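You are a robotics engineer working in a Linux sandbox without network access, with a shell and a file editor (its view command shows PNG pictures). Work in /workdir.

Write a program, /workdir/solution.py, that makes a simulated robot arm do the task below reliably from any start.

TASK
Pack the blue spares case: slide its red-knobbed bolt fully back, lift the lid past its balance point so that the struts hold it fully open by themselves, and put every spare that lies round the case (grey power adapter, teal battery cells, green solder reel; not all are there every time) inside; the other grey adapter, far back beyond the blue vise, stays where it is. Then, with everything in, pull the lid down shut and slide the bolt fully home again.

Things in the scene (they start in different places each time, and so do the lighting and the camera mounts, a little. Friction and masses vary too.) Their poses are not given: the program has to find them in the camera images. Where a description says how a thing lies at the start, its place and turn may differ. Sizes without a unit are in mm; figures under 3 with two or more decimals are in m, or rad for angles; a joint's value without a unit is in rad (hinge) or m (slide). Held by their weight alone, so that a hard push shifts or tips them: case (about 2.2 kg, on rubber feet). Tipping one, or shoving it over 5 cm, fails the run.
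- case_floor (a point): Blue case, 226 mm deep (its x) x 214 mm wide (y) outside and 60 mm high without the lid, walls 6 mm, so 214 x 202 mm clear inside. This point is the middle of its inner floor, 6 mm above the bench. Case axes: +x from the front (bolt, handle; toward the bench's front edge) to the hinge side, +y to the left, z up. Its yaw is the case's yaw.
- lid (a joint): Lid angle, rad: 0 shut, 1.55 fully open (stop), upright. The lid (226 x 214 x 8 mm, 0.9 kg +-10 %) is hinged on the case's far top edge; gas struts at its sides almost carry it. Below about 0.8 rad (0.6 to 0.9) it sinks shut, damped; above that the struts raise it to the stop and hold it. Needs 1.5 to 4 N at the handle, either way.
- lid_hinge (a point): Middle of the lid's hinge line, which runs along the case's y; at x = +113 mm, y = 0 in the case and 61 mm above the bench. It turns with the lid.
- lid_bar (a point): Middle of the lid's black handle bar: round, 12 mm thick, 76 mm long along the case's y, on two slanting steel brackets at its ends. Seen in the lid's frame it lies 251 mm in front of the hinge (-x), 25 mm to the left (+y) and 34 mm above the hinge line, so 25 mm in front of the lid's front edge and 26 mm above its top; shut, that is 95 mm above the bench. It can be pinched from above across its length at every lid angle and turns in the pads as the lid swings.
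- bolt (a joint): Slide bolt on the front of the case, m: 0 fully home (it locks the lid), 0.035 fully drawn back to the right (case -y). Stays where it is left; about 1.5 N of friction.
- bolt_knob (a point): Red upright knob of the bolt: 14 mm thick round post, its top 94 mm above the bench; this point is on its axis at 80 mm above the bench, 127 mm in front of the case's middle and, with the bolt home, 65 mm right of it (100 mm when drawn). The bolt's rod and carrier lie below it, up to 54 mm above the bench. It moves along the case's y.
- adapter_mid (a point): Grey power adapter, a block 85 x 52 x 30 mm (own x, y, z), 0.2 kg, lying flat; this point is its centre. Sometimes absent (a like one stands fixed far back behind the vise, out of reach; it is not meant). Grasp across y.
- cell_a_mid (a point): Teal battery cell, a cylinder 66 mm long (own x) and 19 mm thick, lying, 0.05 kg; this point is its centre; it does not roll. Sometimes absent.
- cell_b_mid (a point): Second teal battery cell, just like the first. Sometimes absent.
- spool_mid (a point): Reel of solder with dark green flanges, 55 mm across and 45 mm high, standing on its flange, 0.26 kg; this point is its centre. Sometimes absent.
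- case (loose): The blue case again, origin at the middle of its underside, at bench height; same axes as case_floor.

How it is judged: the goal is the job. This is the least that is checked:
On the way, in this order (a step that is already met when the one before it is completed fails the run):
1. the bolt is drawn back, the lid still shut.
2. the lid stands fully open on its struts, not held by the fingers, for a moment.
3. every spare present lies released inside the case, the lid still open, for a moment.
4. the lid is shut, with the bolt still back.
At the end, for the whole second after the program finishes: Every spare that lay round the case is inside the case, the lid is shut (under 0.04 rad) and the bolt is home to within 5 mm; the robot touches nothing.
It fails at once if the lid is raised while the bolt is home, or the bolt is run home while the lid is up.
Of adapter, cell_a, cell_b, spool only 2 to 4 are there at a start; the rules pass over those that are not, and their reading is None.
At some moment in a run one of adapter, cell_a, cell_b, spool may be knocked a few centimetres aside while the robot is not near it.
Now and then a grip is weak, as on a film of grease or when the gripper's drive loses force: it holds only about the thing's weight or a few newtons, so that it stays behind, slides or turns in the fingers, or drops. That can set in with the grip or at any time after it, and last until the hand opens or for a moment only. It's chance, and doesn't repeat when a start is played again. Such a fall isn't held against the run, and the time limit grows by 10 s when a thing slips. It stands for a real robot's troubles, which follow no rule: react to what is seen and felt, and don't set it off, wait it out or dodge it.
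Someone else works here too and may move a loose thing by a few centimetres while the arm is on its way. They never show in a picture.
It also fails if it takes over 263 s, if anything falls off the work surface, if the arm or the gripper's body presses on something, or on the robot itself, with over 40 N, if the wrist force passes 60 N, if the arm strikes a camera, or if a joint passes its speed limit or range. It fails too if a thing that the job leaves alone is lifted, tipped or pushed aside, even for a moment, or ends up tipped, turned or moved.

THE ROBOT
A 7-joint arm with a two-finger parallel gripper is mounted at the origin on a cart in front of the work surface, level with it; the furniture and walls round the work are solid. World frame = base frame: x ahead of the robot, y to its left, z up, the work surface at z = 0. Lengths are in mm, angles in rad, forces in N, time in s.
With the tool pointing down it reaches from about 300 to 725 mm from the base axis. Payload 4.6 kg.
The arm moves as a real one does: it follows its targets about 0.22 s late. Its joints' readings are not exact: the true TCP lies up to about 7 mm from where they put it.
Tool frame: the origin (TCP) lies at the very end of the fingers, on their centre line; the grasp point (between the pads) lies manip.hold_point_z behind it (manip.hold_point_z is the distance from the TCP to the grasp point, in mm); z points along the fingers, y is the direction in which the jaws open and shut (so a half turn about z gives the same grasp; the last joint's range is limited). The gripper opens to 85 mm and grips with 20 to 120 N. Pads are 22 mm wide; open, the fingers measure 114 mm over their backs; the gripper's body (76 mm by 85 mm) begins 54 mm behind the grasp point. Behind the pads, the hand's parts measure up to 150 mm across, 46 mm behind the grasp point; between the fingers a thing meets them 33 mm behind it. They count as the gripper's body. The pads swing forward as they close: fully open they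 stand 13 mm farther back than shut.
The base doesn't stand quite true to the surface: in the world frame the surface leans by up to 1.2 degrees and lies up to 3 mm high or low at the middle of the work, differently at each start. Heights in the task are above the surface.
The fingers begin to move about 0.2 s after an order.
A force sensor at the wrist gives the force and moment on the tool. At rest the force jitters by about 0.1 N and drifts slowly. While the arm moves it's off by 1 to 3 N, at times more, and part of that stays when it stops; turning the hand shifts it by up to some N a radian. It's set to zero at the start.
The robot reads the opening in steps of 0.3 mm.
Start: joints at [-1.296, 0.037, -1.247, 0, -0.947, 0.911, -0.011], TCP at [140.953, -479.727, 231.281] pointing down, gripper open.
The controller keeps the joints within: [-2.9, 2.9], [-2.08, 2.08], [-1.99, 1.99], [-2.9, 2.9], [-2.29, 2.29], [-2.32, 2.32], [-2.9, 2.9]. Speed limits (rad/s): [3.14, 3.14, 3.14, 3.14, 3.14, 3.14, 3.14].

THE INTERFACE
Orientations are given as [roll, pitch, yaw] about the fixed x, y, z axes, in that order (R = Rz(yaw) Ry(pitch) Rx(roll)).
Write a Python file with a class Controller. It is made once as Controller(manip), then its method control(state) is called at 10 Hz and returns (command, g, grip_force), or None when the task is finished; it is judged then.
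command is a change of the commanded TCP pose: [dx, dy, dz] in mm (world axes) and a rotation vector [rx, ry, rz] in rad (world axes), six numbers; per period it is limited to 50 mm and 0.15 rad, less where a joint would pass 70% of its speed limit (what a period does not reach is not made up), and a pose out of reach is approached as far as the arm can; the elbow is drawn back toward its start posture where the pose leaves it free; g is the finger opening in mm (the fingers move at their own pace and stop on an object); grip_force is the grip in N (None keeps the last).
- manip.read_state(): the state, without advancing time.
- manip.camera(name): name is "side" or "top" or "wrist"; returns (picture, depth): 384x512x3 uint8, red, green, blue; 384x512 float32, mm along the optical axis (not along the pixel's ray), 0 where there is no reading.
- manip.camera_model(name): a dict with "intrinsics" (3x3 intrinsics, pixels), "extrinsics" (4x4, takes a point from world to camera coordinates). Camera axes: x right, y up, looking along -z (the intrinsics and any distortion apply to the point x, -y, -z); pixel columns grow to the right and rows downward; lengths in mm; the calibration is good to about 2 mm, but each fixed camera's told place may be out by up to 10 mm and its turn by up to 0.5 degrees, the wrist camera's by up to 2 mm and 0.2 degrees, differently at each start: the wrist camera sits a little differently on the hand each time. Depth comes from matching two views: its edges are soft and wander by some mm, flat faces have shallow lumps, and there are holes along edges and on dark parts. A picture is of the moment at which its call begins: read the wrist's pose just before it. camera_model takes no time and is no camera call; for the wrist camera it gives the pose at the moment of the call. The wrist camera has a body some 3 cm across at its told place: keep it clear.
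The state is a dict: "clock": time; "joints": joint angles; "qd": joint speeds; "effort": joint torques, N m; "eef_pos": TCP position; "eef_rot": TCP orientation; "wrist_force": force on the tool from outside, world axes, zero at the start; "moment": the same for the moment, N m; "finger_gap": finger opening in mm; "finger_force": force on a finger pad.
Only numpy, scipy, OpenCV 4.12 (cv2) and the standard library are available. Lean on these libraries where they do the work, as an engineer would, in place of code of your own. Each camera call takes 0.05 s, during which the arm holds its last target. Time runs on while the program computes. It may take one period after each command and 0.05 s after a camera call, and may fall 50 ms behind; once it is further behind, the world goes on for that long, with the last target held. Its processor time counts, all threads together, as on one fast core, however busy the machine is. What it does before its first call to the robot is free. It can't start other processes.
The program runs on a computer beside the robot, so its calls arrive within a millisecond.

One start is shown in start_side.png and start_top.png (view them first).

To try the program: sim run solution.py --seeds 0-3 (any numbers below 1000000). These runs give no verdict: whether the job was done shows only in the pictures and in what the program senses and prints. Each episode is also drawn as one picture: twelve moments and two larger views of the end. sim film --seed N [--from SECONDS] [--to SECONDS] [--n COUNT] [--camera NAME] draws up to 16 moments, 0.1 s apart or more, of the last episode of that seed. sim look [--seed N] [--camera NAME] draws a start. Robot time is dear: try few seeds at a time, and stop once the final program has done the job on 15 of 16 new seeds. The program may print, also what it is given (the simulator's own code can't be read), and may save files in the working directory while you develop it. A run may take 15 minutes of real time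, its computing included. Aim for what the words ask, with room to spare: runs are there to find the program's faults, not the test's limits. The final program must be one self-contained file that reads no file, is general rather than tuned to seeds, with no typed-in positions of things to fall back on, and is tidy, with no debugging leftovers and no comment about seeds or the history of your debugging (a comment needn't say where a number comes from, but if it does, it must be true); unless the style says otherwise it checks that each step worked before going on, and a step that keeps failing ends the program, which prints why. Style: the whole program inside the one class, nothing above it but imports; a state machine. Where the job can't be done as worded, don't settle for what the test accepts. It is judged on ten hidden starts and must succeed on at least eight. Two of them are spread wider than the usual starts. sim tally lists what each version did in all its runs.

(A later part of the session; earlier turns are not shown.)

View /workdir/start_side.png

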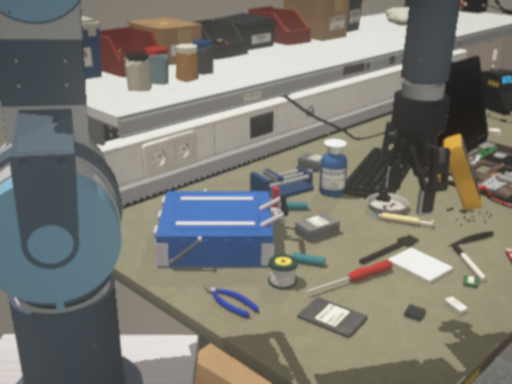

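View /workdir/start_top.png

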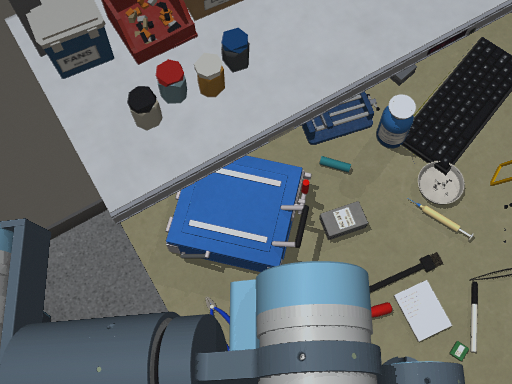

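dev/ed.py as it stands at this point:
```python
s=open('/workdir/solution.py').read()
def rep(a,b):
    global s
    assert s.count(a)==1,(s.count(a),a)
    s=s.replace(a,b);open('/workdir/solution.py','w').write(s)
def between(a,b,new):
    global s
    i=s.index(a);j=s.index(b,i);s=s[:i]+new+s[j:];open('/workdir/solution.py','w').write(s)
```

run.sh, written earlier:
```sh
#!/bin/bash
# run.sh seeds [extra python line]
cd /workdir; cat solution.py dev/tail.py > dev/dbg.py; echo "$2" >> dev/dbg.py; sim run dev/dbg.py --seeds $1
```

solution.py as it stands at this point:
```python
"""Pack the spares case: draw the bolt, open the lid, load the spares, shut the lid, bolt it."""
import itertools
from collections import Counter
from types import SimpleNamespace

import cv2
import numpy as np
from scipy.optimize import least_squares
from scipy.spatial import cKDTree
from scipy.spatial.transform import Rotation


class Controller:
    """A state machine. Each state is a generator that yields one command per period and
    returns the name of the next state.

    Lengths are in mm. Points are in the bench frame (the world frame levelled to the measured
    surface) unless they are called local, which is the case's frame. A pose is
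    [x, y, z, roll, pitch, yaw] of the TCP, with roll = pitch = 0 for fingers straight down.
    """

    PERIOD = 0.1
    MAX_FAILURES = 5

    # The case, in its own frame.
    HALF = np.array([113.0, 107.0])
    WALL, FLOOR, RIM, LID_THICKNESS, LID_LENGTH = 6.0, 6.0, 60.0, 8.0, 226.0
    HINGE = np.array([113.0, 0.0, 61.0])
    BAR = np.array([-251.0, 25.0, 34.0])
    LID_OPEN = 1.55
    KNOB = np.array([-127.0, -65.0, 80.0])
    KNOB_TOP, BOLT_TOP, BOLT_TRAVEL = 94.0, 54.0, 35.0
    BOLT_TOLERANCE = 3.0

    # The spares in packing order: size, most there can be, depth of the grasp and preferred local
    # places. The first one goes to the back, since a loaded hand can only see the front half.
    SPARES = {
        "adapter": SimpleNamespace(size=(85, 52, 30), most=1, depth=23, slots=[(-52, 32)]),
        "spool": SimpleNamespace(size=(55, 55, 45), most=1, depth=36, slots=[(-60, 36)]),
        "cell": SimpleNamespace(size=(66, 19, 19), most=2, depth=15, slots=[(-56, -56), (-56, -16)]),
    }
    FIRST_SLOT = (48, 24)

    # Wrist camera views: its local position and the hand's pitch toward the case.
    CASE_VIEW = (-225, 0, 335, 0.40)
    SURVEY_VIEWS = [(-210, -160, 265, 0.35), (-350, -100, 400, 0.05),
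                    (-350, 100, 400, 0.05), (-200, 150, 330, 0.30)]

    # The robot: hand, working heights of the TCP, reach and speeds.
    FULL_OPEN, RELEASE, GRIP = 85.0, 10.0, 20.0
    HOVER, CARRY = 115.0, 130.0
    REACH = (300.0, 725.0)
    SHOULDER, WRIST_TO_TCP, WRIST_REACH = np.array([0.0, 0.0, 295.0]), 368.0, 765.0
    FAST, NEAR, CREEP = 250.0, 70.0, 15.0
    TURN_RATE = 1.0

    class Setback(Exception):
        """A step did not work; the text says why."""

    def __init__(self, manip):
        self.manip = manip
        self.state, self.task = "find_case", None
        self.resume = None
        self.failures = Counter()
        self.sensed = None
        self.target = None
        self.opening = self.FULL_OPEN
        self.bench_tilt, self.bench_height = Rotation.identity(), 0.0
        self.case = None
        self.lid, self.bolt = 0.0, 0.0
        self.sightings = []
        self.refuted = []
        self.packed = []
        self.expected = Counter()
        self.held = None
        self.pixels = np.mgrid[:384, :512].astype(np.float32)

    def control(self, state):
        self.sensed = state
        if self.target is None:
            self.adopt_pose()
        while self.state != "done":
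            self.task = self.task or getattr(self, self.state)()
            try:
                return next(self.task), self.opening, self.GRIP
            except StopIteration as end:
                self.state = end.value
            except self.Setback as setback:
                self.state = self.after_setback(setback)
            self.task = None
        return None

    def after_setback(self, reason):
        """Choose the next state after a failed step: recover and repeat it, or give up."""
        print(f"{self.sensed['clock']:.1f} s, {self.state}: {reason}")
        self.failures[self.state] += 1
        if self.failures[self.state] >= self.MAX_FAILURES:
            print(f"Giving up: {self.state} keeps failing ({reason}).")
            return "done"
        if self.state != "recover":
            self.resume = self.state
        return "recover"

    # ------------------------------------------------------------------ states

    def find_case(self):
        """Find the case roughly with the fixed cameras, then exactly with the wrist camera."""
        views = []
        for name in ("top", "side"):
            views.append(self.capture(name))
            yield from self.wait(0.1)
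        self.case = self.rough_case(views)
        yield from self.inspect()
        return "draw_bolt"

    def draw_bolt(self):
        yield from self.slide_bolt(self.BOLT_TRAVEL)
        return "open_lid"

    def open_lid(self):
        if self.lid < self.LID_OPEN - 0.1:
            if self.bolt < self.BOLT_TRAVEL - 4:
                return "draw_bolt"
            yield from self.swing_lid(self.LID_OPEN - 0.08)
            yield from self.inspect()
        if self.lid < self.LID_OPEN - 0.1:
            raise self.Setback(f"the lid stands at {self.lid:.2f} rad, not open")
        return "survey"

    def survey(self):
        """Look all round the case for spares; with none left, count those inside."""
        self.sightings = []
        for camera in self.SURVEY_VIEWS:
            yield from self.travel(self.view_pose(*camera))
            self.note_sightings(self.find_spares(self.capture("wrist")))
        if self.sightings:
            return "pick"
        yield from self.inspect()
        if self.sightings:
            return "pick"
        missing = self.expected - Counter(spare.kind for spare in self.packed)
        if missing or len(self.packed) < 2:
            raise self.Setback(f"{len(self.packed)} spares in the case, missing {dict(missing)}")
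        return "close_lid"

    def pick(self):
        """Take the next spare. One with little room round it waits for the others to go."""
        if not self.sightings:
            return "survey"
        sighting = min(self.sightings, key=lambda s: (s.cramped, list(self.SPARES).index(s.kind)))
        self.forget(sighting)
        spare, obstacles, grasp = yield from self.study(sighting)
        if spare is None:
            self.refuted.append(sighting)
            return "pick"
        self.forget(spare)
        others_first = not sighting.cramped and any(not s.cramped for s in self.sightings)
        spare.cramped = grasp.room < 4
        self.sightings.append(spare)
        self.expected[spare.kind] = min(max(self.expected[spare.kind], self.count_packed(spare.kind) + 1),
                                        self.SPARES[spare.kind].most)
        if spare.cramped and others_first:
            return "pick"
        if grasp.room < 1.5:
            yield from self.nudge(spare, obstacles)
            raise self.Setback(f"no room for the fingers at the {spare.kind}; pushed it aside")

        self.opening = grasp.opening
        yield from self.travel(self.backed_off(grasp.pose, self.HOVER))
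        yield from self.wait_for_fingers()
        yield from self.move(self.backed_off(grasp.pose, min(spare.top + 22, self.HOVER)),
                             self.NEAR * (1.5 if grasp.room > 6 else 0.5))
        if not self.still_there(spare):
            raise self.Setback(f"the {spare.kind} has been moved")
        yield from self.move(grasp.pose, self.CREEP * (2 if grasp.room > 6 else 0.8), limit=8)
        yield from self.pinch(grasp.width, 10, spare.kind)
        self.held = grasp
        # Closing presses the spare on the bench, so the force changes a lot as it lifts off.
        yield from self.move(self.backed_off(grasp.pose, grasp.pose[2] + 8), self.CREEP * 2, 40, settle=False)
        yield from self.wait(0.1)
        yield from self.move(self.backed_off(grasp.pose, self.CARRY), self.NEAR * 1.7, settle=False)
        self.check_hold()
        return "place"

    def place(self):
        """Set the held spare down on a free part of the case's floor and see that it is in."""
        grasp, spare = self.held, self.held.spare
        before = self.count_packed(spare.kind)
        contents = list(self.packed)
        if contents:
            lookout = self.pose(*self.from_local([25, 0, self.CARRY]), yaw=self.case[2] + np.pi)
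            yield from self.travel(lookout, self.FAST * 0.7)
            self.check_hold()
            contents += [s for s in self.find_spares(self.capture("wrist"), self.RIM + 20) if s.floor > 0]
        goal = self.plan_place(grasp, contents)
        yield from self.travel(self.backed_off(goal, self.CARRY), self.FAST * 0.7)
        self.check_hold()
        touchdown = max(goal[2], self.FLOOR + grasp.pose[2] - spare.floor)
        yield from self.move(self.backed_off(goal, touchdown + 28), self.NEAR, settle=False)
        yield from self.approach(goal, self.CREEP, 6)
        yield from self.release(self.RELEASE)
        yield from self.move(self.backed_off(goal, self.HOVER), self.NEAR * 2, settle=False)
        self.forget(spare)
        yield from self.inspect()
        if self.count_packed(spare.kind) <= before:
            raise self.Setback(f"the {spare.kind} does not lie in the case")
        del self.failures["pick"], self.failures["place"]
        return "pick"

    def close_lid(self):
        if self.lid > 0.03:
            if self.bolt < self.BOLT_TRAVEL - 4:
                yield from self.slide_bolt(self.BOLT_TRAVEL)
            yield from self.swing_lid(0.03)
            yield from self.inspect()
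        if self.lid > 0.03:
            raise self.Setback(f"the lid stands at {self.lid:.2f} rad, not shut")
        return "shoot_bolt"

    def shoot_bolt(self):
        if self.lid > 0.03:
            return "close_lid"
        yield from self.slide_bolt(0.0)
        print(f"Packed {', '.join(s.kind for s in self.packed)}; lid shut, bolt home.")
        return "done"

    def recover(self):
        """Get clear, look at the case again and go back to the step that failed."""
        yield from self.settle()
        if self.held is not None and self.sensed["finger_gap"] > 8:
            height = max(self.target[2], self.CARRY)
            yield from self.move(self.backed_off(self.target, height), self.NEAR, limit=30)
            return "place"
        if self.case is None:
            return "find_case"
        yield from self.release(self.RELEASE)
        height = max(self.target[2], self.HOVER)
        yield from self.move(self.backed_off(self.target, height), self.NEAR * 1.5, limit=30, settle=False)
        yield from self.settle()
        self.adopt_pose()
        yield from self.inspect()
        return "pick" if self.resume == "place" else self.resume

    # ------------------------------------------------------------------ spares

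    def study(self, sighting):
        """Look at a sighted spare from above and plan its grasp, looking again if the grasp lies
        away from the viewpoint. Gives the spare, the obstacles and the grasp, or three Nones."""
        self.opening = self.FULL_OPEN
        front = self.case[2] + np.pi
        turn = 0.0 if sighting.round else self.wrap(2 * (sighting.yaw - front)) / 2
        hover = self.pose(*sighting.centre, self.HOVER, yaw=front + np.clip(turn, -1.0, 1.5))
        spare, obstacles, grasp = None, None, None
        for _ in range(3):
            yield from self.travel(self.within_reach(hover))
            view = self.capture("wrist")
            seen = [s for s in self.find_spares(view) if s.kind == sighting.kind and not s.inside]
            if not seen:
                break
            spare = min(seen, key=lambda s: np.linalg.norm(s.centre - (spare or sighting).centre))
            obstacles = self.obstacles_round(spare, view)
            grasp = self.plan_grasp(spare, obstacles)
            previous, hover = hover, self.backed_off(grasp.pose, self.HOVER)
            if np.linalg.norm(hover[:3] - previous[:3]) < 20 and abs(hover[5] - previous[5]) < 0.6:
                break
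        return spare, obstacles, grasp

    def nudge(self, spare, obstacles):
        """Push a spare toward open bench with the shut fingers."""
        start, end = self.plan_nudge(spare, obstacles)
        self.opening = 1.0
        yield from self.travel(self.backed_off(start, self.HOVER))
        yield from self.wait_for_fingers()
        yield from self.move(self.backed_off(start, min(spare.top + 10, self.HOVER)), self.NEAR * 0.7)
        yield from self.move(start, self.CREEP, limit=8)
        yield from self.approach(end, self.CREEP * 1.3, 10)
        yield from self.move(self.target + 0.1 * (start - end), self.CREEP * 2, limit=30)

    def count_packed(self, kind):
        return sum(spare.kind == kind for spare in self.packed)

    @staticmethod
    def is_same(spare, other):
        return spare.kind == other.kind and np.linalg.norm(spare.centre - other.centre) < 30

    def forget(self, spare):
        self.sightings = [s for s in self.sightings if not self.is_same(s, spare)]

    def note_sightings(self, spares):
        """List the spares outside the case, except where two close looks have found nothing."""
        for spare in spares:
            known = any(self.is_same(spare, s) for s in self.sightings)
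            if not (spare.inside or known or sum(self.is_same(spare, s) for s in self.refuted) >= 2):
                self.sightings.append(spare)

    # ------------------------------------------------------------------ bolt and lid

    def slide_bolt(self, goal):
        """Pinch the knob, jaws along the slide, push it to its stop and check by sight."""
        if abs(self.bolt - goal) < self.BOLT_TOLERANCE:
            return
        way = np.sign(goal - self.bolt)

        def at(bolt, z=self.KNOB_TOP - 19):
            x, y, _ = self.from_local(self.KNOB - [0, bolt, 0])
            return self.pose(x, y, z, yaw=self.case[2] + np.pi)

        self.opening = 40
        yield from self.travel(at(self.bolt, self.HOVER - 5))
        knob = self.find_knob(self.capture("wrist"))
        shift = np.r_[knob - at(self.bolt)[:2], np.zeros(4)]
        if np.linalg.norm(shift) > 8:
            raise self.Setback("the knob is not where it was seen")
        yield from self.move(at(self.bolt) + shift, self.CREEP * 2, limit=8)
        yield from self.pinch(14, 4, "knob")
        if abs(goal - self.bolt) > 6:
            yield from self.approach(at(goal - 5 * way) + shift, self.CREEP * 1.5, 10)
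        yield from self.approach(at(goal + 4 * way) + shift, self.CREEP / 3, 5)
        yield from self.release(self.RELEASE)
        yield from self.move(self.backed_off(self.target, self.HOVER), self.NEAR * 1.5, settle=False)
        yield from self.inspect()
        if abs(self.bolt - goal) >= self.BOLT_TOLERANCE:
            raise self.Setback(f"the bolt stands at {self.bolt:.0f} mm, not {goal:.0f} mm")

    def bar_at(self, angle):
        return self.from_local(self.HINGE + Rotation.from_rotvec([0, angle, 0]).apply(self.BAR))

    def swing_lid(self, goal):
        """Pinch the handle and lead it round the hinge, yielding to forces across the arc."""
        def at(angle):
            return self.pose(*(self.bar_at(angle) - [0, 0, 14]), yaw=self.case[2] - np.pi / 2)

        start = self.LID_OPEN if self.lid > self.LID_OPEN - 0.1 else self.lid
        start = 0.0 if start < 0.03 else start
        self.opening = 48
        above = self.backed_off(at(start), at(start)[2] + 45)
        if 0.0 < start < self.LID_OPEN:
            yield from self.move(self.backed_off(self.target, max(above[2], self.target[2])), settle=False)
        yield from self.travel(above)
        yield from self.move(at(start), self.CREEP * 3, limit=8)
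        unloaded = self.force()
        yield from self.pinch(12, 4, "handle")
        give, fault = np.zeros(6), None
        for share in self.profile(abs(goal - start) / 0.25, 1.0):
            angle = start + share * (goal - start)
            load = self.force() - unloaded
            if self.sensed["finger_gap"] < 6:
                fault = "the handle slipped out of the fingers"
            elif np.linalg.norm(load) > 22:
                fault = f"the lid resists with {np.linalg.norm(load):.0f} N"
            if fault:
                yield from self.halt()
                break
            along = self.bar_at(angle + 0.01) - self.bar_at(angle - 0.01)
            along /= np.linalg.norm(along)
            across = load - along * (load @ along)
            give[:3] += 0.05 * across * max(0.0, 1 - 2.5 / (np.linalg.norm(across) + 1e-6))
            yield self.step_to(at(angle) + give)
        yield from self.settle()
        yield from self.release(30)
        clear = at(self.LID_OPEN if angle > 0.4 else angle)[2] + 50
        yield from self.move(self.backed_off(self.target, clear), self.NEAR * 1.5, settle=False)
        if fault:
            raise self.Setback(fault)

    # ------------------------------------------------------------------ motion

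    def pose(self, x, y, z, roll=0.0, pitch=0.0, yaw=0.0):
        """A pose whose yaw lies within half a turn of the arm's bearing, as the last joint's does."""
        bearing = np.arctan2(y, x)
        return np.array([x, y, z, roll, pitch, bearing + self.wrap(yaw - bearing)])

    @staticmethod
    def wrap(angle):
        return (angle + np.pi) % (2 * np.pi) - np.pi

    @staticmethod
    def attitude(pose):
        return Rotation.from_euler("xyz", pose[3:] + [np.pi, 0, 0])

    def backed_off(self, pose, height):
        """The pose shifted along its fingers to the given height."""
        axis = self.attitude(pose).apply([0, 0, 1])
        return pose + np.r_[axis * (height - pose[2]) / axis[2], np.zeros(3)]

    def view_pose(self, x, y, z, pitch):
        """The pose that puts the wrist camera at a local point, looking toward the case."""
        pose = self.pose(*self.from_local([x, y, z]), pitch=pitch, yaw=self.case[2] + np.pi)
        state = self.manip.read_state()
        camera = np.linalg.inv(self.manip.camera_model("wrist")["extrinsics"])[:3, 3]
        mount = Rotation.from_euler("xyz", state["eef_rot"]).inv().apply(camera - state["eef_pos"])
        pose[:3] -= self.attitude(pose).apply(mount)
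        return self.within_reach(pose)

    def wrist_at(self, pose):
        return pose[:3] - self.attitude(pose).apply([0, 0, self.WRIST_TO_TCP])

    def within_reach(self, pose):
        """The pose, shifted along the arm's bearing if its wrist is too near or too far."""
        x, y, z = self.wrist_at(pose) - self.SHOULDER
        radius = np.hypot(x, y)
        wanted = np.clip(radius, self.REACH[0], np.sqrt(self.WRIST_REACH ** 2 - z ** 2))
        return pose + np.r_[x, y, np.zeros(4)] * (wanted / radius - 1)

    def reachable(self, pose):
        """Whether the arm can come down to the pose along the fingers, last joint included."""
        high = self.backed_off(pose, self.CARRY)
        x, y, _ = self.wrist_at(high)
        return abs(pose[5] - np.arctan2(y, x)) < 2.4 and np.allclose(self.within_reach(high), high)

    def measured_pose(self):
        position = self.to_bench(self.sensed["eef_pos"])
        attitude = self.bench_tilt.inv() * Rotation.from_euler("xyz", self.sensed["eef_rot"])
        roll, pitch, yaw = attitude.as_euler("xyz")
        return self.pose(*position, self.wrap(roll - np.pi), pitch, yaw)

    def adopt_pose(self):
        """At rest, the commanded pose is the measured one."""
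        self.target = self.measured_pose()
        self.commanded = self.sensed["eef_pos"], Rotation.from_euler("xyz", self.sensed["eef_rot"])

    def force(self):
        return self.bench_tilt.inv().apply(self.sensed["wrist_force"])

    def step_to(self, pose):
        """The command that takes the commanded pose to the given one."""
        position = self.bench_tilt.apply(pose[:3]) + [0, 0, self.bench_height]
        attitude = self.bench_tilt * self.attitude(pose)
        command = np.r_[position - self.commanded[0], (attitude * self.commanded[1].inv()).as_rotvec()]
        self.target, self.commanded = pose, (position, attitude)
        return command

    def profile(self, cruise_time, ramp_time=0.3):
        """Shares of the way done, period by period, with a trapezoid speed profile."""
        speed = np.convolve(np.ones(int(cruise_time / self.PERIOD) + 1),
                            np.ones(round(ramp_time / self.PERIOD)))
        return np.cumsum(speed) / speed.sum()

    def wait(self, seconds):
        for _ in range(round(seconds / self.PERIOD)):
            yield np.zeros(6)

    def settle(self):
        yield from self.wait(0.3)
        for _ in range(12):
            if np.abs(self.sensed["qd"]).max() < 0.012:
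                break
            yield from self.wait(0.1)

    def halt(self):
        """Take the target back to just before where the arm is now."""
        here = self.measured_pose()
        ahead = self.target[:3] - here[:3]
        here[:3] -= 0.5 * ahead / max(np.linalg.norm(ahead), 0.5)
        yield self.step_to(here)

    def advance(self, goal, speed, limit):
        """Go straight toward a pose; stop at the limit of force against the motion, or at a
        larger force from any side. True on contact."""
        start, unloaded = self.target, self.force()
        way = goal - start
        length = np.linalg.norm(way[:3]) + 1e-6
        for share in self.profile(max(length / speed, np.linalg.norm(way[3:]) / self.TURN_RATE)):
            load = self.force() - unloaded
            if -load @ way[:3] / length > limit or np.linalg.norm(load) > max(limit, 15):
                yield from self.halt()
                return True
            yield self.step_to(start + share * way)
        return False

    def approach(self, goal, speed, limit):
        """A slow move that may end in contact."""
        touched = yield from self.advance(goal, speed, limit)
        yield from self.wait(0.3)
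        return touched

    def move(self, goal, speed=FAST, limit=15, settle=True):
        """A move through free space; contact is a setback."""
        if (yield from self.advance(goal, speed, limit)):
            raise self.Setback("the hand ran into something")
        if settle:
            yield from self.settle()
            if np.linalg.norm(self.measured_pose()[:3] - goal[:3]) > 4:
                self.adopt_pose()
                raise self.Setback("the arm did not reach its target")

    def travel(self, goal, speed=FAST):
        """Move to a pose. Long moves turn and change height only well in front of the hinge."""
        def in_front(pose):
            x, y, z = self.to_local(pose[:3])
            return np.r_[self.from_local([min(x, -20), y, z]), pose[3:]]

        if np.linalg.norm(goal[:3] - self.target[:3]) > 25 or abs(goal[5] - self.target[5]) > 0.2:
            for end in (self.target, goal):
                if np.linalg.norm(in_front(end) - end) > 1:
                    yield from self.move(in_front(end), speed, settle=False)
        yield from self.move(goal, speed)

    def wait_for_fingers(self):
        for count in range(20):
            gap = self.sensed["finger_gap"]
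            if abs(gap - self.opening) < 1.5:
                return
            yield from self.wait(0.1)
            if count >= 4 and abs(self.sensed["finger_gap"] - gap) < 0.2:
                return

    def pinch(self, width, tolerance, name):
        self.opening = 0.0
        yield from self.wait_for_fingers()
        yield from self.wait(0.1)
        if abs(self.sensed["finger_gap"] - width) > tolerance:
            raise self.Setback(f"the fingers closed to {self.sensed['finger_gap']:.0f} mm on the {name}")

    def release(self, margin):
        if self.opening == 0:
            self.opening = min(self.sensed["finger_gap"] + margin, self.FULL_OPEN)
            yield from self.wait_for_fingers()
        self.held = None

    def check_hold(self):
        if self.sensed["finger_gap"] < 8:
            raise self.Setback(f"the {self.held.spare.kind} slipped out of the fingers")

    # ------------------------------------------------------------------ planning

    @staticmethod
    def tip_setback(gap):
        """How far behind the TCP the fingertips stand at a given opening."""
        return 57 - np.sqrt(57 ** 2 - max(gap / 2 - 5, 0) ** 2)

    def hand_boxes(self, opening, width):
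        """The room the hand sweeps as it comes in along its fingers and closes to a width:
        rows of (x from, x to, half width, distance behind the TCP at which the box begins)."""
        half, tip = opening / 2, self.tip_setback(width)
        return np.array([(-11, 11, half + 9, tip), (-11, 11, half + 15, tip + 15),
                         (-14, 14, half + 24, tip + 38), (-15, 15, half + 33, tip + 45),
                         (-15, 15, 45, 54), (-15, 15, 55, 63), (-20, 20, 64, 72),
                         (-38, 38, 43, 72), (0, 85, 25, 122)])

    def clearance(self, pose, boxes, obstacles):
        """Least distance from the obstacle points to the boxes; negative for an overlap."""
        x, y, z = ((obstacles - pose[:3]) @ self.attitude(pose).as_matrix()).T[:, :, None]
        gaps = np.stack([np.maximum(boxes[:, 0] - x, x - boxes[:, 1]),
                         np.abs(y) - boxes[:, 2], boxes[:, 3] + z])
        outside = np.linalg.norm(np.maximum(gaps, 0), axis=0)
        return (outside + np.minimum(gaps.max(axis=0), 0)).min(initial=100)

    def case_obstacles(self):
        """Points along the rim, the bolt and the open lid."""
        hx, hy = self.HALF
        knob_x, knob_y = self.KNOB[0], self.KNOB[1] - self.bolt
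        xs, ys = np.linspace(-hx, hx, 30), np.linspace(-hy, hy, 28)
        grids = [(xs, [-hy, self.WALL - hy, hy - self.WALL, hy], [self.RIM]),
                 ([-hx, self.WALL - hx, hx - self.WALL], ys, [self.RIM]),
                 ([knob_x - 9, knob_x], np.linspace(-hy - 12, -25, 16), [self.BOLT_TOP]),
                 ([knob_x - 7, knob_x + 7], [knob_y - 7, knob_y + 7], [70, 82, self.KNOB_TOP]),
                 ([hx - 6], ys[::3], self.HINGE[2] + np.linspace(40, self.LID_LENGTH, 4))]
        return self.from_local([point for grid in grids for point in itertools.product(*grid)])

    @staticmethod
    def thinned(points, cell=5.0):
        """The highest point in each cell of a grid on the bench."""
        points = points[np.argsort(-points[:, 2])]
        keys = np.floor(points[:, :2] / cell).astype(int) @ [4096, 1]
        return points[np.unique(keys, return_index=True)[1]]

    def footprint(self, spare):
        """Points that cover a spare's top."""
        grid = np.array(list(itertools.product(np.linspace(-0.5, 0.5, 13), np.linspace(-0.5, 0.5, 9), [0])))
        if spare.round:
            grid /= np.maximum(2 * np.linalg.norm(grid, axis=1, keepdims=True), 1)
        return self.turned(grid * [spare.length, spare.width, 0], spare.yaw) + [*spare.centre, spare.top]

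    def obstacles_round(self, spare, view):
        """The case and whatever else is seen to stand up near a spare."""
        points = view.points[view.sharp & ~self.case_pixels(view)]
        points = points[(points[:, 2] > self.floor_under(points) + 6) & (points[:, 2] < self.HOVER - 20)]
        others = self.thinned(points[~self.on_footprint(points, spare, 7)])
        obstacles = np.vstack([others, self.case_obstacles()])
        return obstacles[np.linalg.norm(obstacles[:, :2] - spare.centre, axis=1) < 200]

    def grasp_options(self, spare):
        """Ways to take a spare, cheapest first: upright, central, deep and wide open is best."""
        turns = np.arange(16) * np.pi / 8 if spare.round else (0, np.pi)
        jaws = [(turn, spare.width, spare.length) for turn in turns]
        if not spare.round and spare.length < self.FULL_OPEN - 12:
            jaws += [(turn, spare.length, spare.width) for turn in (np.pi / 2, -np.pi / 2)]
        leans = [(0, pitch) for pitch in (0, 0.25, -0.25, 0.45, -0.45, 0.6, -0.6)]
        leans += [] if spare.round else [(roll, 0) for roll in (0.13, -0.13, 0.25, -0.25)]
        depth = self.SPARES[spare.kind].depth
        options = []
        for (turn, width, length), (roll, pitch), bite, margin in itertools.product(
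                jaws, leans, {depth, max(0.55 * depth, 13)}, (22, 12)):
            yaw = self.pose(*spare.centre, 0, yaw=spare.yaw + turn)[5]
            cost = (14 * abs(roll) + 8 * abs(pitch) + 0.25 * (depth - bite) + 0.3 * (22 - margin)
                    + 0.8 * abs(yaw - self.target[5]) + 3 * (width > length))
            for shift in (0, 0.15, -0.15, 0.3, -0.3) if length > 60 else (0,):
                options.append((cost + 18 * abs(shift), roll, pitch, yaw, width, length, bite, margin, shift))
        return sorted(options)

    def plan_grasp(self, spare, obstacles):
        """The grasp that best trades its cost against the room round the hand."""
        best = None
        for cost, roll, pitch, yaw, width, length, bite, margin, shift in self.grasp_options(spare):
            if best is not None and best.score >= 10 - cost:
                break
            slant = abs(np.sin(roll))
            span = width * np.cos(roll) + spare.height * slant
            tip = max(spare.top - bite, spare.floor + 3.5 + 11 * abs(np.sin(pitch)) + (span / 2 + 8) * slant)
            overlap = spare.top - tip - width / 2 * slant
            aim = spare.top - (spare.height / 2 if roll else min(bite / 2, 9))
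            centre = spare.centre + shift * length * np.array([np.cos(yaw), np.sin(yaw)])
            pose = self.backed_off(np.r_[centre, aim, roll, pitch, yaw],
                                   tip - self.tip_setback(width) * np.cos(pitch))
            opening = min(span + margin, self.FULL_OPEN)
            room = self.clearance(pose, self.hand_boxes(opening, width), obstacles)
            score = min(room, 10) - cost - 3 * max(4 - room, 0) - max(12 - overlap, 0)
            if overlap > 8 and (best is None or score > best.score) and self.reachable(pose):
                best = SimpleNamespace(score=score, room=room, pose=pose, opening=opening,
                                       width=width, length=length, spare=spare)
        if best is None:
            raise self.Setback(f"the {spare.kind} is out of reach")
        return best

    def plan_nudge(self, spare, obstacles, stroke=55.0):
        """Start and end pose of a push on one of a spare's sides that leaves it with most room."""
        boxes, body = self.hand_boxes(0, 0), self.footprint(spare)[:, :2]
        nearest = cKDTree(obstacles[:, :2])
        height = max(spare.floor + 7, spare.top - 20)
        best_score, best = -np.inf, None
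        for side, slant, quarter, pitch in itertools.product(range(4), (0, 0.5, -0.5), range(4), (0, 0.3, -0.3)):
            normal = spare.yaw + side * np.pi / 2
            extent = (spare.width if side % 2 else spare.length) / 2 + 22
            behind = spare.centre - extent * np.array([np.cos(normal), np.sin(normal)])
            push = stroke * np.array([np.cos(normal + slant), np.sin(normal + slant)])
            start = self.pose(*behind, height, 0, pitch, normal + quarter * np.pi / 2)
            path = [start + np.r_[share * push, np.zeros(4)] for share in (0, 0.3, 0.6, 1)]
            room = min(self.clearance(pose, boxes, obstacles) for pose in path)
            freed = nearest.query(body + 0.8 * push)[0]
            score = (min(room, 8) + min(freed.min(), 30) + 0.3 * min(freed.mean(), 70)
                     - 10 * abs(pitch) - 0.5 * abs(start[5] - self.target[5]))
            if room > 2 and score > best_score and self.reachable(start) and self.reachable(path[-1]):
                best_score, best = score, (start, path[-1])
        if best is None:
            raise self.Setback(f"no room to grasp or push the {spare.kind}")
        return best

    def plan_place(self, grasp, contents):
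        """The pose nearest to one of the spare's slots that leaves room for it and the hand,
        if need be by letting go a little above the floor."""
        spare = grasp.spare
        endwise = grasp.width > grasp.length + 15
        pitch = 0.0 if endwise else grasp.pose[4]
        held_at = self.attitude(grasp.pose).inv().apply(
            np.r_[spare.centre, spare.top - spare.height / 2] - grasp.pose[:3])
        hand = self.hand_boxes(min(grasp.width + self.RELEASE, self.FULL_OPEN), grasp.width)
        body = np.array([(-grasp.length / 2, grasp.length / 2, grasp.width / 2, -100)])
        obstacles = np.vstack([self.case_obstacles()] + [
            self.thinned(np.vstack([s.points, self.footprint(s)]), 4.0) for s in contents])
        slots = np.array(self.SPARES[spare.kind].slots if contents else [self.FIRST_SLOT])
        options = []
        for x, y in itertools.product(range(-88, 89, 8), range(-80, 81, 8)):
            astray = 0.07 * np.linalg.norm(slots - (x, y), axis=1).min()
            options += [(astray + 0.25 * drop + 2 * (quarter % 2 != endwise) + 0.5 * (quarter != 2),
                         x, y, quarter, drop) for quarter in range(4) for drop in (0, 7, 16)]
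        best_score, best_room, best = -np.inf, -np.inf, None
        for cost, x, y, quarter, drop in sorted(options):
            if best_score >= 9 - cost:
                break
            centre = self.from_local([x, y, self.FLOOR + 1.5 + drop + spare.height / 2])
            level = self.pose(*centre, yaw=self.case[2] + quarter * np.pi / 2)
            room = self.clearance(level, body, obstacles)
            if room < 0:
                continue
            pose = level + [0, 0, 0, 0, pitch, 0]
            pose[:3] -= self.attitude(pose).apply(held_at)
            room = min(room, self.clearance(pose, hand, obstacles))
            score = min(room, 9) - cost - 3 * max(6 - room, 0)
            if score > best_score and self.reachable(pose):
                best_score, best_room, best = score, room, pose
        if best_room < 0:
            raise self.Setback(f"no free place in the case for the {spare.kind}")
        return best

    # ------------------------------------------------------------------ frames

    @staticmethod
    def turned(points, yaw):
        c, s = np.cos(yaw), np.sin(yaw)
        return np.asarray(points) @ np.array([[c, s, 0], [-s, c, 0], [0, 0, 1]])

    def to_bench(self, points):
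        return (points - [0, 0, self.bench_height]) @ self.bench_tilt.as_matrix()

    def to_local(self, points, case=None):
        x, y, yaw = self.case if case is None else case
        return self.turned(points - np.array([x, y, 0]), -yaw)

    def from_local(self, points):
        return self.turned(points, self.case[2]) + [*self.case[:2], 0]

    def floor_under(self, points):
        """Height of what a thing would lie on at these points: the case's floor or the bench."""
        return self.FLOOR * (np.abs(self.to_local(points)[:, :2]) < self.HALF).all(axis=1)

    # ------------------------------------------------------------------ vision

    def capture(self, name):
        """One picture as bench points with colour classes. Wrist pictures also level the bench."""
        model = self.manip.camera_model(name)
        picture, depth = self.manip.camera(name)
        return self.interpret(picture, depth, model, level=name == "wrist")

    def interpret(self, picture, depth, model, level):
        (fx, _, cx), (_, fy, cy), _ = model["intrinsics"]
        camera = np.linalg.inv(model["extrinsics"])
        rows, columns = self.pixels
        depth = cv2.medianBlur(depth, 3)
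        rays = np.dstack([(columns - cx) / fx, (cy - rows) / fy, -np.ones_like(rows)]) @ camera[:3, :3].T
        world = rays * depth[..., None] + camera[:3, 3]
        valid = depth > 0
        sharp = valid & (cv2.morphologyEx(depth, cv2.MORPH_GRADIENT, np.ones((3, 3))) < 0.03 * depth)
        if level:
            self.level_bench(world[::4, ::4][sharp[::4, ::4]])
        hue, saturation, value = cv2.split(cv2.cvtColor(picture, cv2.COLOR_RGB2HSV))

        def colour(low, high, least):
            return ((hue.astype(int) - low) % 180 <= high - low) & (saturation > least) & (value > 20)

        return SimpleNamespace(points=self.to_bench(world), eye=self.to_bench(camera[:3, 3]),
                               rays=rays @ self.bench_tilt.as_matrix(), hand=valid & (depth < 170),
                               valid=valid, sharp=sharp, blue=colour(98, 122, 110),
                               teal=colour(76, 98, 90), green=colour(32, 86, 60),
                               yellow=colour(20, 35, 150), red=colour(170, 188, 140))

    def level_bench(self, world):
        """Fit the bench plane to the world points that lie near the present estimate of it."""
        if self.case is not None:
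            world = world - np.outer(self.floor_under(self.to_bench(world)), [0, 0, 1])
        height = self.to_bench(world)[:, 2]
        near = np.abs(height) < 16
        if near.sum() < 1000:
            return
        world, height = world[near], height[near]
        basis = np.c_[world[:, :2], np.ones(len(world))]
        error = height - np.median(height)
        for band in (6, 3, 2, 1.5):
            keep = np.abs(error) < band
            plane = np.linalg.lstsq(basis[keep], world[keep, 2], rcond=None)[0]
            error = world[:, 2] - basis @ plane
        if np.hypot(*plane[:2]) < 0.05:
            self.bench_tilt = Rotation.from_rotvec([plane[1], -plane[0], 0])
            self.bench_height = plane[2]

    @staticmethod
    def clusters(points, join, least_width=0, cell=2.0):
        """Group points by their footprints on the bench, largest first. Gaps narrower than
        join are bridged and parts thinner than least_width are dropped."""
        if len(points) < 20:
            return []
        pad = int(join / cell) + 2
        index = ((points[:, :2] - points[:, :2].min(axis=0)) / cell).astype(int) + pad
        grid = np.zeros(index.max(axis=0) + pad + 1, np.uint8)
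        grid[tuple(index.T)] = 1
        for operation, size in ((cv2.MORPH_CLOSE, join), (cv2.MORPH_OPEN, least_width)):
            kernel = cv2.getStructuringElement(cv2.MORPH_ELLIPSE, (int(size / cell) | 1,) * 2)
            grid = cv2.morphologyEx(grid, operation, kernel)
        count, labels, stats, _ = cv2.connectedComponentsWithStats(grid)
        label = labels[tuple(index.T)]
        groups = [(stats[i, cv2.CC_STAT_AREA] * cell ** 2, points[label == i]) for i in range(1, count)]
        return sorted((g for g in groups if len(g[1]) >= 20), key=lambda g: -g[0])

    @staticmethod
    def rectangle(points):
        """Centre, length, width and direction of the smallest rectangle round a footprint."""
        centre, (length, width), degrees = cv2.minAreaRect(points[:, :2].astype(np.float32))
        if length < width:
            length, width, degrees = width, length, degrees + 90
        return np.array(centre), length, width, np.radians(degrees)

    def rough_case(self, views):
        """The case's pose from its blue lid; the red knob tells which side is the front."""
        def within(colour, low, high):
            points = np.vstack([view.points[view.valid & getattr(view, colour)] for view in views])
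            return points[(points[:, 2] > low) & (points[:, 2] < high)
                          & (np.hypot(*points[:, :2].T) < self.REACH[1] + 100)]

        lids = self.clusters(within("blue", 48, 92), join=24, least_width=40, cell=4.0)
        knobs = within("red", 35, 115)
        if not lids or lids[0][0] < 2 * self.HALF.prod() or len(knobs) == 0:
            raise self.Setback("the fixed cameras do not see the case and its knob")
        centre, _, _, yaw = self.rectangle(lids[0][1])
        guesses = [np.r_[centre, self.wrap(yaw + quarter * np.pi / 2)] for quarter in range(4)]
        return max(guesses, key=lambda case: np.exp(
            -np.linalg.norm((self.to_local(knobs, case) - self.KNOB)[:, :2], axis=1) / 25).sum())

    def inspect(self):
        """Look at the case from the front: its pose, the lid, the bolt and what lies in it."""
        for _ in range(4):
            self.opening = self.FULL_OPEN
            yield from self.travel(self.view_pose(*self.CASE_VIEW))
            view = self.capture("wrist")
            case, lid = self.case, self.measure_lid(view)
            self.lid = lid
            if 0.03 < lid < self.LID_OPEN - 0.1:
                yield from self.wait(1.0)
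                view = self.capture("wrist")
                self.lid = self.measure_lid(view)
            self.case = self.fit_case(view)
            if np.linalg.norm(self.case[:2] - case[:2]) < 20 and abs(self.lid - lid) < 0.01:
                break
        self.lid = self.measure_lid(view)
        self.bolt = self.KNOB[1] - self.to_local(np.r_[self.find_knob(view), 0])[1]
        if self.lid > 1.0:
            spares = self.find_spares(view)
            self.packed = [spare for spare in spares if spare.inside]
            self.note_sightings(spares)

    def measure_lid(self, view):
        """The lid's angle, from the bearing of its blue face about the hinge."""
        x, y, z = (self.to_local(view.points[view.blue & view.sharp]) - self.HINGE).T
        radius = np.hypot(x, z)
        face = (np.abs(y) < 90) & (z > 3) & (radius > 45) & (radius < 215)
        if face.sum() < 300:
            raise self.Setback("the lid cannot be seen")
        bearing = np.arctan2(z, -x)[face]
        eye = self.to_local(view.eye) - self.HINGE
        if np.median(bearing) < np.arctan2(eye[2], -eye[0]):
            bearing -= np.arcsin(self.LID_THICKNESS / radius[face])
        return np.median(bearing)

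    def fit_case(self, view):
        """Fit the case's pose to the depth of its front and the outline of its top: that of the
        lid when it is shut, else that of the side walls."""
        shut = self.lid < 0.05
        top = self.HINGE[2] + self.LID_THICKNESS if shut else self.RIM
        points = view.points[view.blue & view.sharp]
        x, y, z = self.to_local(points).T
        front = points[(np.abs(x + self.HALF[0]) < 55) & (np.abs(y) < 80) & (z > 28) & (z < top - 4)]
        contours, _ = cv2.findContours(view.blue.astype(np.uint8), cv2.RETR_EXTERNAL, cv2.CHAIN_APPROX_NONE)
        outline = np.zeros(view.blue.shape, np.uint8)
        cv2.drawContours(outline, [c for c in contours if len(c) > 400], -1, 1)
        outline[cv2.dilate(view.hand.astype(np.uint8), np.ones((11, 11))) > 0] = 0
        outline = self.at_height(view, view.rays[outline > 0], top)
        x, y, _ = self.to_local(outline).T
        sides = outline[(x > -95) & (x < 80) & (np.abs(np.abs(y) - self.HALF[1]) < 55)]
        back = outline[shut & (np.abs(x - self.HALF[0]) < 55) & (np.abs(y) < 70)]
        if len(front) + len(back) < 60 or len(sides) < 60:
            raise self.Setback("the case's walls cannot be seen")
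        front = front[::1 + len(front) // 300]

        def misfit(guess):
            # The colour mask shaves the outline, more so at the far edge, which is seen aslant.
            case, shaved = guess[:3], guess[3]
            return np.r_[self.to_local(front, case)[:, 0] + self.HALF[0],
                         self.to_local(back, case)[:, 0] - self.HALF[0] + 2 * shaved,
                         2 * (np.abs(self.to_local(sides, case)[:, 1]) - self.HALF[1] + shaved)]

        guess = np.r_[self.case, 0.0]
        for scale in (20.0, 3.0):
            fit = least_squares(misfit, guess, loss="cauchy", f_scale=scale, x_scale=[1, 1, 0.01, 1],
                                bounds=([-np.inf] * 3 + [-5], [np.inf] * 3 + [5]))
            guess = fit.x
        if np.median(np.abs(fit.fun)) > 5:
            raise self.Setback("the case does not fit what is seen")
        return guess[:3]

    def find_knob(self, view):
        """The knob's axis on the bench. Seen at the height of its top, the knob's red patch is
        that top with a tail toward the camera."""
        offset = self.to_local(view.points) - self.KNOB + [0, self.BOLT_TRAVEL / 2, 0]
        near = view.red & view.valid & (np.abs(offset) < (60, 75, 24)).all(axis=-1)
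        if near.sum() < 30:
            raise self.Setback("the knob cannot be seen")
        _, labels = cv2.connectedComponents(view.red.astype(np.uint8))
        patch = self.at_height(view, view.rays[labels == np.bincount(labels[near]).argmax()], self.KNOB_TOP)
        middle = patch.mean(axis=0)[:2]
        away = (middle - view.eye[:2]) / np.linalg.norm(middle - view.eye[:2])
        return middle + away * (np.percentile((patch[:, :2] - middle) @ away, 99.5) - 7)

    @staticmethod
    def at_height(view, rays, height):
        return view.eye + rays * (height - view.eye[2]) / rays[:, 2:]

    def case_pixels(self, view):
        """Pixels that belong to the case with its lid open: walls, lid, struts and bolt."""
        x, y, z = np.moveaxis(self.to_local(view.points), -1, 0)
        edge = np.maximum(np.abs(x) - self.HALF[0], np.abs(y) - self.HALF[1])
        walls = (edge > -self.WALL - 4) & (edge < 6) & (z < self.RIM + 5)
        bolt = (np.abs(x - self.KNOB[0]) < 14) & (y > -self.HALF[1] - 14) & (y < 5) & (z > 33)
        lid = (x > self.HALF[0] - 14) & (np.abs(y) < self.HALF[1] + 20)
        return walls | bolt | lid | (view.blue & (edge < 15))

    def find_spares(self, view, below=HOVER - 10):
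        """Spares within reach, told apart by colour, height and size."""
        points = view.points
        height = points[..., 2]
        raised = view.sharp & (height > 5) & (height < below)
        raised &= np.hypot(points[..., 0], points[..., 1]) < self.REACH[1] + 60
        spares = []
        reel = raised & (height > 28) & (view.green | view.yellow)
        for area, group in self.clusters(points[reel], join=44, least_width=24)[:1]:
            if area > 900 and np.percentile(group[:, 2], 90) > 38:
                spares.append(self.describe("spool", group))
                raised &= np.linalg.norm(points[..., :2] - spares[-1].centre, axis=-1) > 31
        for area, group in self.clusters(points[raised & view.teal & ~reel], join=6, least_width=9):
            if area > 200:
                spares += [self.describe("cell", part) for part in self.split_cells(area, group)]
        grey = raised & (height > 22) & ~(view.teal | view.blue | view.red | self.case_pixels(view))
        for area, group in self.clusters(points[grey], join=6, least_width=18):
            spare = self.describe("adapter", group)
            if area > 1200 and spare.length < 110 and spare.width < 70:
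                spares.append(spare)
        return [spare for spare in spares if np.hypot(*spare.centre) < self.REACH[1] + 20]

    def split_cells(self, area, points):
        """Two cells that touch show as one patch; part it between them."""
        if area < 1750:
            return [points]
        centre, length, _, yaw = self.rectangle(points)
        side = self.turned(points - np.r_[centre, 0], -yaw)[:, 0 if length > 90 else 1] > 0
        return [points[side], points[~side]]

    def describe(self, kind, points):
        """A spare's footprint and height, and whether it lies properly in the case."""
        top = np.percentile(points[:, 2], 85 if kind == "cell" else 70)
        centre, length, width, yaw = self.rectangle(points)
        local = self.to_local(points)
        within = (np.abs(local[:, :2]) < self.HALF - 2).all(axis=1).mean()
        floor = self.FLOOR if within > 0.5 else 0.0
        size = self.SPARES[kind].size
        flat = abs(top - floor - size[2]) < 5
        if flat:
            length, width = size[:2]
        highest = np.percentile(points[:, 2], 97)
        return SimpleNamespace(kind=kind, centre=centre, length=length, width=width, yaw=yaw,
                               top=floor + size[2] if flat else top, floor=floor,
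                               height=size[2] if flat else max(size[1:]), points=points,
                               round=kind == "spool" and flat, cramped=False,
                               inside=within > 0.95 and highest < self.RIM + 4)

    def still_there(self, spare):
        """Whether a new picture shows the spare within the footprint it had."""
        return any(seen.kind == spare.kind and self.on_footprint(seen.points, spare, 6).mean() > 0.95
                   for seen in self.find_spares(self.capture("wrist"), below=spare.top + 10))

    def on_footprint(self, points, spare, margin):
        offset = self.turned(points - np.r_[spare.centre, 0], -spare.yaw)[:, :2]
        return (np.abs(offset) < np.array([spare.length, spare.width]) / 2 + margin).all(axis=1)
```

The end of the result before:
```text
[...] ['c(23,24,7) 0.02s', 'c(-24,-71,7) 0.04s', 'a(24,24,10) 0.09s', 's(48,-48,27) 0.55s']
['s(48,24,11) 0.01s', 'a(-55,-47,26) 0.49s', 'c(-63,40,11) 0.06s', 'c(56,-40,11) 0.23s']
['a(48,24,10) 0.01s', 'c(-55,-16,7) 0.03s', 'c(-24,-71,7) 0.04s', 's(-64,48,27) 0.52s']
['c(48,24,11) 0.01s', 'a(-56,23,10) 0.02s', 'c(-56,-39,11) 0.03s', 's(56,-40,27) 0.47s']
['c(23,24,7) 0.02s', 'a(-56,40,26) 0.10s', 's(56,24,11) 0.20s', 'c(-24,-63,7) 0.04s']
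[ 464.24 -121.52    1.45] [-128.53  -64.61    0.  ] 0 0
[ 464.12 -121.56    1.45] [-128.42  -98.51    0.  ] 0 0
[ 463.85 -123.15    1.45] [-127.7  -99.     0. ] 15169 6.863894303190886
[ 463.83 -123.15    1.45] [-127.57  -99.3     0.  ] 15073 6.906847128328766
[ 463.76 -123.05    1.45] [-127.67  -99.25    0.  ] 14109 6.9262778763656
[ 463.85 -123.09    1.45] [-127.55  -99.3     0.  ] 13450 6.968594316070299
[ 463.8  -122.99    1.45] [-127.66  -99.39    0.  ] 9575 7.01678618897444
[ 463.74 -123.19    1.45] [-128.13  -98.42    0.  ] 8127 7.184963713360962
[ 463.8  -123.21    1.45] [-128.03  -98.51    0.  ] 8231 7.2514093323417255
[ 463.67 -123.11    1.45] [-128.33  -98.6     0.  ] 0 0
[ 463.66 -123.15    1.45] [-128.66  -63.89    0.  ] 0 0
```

```bash
cd /workdir; python3 - <<'E'
import sys;sys.path.insert(0,'dev')
from ed import *
rep("368.0, 765.0","368.0, 788.0")
rep('''        for side, slant, quarter, pitch in itertools.product(range(4), (0, 0.5, -0.5), range(4), (0, 0.3, -0.3)):
''','''        for side, slant, quarter, pitch, stroke in itertools.product(
                range(4), (0, 0.5, -0.5), range(4), (0, 0.3, -0.3, 0.6, -0.6), (55, 35)):
''')
rep(", stroke=55.0):","):")
rep("height = max(spare.floor + 7, spare.top - 20)","height = max(spare.floor + 10, spare.top - 20)")
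rep("freed = nearest.query(body + 0.8 * push)[0]","freed = nearest.query(body + push * (1 - 11 / stroke))[0]")
rep('''            for shift in (0, 0.15, -0.15, 0.3, -0.3) if length > 60 else (0,):''','''            for shift in (0,) if spare.round else (0, 0.15, -0.15, 0.3, -0.3):''')
E
python3 dev/t_plan.py | grep "^cell"; dev/run.sh 2; dev/run.sh 13
```

```text
cell 1.57 -124   4.1 r 0.00 p 0.25 0.05s       |   1.9 r 0.00 p 0.60 0.14s       |   4.8 r 0.00 p 0.60 0.15s       |   4.8 r 0.00 p 0.60 0.15s       |   7.6 r 0.00 p 0.25 0.03s      
cell 1.57 -135   4.1 r 0.00 p 0.25 0.06s       |   5.5 r 0.00 p 0.60 0.14s       |   9.2 r 0.00 p 0.60 0.09s       |   9.2 r 0.00 p 0.60 0.10s       |  17.6 r 0.00 p 0.25 0.01s      
cell 1.57 -145   4.1 r 0.00 p 0.25 0.06s       |  12.3 r 0.00 p 0.60 0.13s       |  10.6 r 0.00 p 0.45 0.04s       |  12.6 r 0.00 p 0.45 0.04s       |  10.6 r 0.00 p 0.00 0.01s      
cell 1.57 -160  18.3 r 0.00 p 0.45 0.04s       |  18.4 r 0.00 p 0.45 0.04s       |  11.0 r 0.00 p 0.25 0.01s       |   9.0 r 0.00 p 0.00 0.01s       |  12.5 r 0.00 p 0.00 0.00s      
cell 1.57 -175  19.2 r 0.00 p 0.25 0.01s       |  19.2 r 0.00 p 0.25 0.01s       |  10.4 r 0.00 p 0.00 0.00s       |   8.5 r 0.00 p 0.00 0.00s       |   8.5 r 0.00 p 0.00 0.00s      
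cell 1.2 -124   4.0 r 0.00 p 0.00 0.11s       |  -2.9 r 0.00 p 0.60 0.14s N  97 |   5.5 r 0.00 p 0.60 0.14s       |   8.3 r 0.00 p 0.60 0.11s       |  13.4 r 0.00 p 0.45 0.03s      
cell 1.2 -135   7.9 r 0.00 p 0.00 0.04s       |   3.7 r 0.00 p 0.60 0.15s       |   8.8 r 0.00 p 0.45 0.05s       |  11.9 r 0.00 p 0.45 0.04s       |  14.7 r 0.00 p 0.25 0.01s      
cell 1.2 -145  11.6 r 0.00 p 0.00 0.02s       |   6.9 r 0.00 p 0.60 0.11s       |   9.4 r 0.00 p 0.25 0.01s       |  13.9 r 0.00 p 0.25 0.01s       |  10.6 r 0.00 p 0.00 0.01s      
cell 1.2 -160  17.0 r 0.00 p 0.00 0.02s       |  14.6 r 0.00 p 0.45 0.04s       |  11.9 r 0.00 p 0.00 0.00s       |  11.8 r 0.00 p 0.00 0.00s       |  12.1 r 0.00 p 0.00 0.00s      
cell 1.2 -175  12.5 r 0.00 p 0.00 0.01s       |   9.7 r 0.00 p 0.00 0.01s       |  15.2 r 0.00 p 0.00 0.00s       |  12.0 r 0.13 p 0.00 0.00s       |  17.4 r 0.00 p 0.00 0.00s      
seed 2: ran (174.33 s, 0.53 s of it while the program computed)
  peaks (forces smoothed over 0.04 s; joint_speed as a share of its limit): {'wrist_N': 21.23, 'joint_speed': 0.37}; upsets: ['case was moved 19 mm at 3.4 s', 'spool knocked at 51.5 s']
  printed:
      2.6 find_case case [ 437.41 -147.55    1.47] lid 0.014 bolt -0.1 [] todo []
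    4.0 s, draw_bolt: the knob is not where it was seen
      6.4 recover case [ 453.74 -156.51    1.47] lid 0.014 bolt -0.1 [] todo []
      16.3 draw_bolt case [ 453.92 -156.65    1.47] lid 0.014 bolt 34.2 [] todo []
      32.8 open_lid case [ 453.79 -156.91    1.47] lid 1.558 bolt 34.1 [] todo [('s', -167, 149), ('c', -152, -77)]
      46.7 grasp adapter [-226.     56.9     2.99] [ 0.    0.   -2.62] room 16.2 open 74 w 52
      49.2   put [48.   24.   10.49] [ 0.    0.   -1.67]
      58.9 place case [ 453.77 -156.88    1.47] lid 1.556 bolt 33.9 [('a', 44, 24)] todo [('c', -152, -77), ('s', -179, 150), ('c', -229, -149), ('s', -149, 179)]
      66.5 grasp spool [-147.87  180.76    4.37] [ 0.    0.   -1.21] room 10.1 open 77 w 55
      71.4   put [-64.    24.    11.87] [ 0.    0.   -1.67]
      79.5 place case [ 453.81 -157.      1.47] lid 1.556 bolt 34.0 [('s', -66, 25), ('a', 44, 25)] todo [('c', -152, -78), ('c', -229, -149)]
      89.5 grasp cell [-152.3   -75.57    1.67] [ 0.    0.45 -1.5 ] room 10.0 open 85 w 66
      94.7   put [-24.   -57.7    9.12] [ 0.   0.  -0.1]
      105.4 place case [ 453.82 -156.84    1.47] lid 1.555 bolt 34.1 [('s', -65, 24), ('c', -26, -59), ('a', 45, 25)] todo [('c', -229, -149)]
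      111.0 grasp cell [-228.87 -148.41    3.82] [ 0.    0.   -2.14] room 45.9 open 41 w 19
    113.5 s, pick: the cell slipped out of the fingers
      116.5 recover case [ 453.76 -156.91    1.47] lid 1.556 bolt 34.0 [('s', -66, 25), ('c', -28, -59), ('a', 44, 25)] todo [('c', -229, -148)]
      122.1 grasp cell [-229.03 -148.56    3.82] [ 0.    0.   -2.14] room 46.1 open 41 w 19
      127.2   put [ 56.   -40.    11.32] [ 0.    0.   -1.67]
      136.9 place case [ 453.8  -156.81    1.47] lid 1.554 bolt 33.9 [('s', -65, 24), ('c', -27, -60), ('c', 53, -39), ('a', 44, 24)] todo []
      146.1 survey case [ 453.77 -156.98    1.47] lid 1.557 bolt 34.0 [('s', -64, 24), ('c', -27, -60), ('c', 52, -39), ('a', 44, 25)] todo []
      162.8 close_lid case [ 453.65 -157.08    1.47] lid 0.014 bolt 34.0 [('s', -64, 24), ('c', -27, -60), ('c', 52, -39), ('a', 45, 25)] todo []
      172.9 shoot_bolt case [ 453.67 -156.87    1.47] lid 0.014 bolt -0.7 [('s', -64, 24), ('c', -27, -60), ('c', 52, -39), ('a', 44, 25)] todo []
    Packed spool, cell, cell, adapter; lid shut, bolt home.
      tag 12743
seed 2 drawn, picture: /workdir/pics/film_12_2.png
1 run
seed 13: ran (144.38 s, 0.28 s of it while the program computed)
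  peaks (forces smoothed over 0.04 s; joint_speed as a share of its limit): {'wrist_N': 19.99, 'joint_speed': 0.38}; upsets: ['case was moved 32 mm at 2.0 s', 'adapter knocked at 60.6 s']
  printed:
      3.5 find_case case [ 477.5  -165.73    1.55] lid 0.013 bolt -0.0 [] todo []
      13.9 draw_bolt case [ 477.51 -165.66    1.55] lid 0.014 bolt 33.8 [] todo []
      30.4 open_lid case [ 477.27 -167.85    1.55] lid 1.549 bolt 33.9 [] todo [('s', -156, -140), ('c', -171, 172), ('a', -162, -39)]
      49.8 grasp adapter [-166.04  -12.94    8.62] [-0.25  0.   -2.85] room 4.9 open 80 w 52
      52.2   put [22.5  24.   15.92] [ 0.    0.   -1.59]
      61.5 place case [ 477.28 -167.72    1.55] lid 1.551 bolt 33.9 [('a', 58, 23)] todo [('s', -154, -141), ('c', -188, 158)]
      69.2 grasp cell [-187.96  156.3     3.82] [ 0.    0.   -0.81] room 13.0 open 41 w 19
      74.1   put [-56.   -16.    11.32] [ 0.    0.   -1.59]
      82.4 place case [ 477.34 -167.71    1.55] lid 1.550 bolt 33.8 [('c', -58, -15), ('a', 58, 22)] todo [('s', -154, -141)]
      92.7 grasp spool [-149.74 -141.17   20.72] [ 0.    0.25 -1.52] room 5.5 open 77 w 55
      97.5   put [-60.1   40.    35.22] [ 0.    0.25 -1.59]
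      105.4 place case [ 477.3  -167.69    1.55] lid 1.551 bolt 33.9 [('s', -69, 37), ('c', -58, -15), ('a', 59, 22)] todo []
      116.0 survey case [ 477.28 -167.55    1.55] lid 1.548 bolt 34.0 [('s', -69, 37), ('c', -57, -15), ('a', 59, 23)] todo []
      132.6 close_lid case [ 477.24 -167.52    1.55] lid 0.013 bolt 33.9 [('s', -69, 37), ('c', -57, -15), ('a', 59, 23)] todo []
      142.9 shoot_bolt case [ 477.18 -167.66    1.55] lid 0.014 bolt -0.9 [('s', -69, 37), ('c', -57, -15), ('a', 59, 23)] todo []
    Packed spool, cell, adapter; lid shut, bolt home.
      tag 29160
seed 13 drawn, picture: /workdir/pics/film_13_13.png
1 run
```

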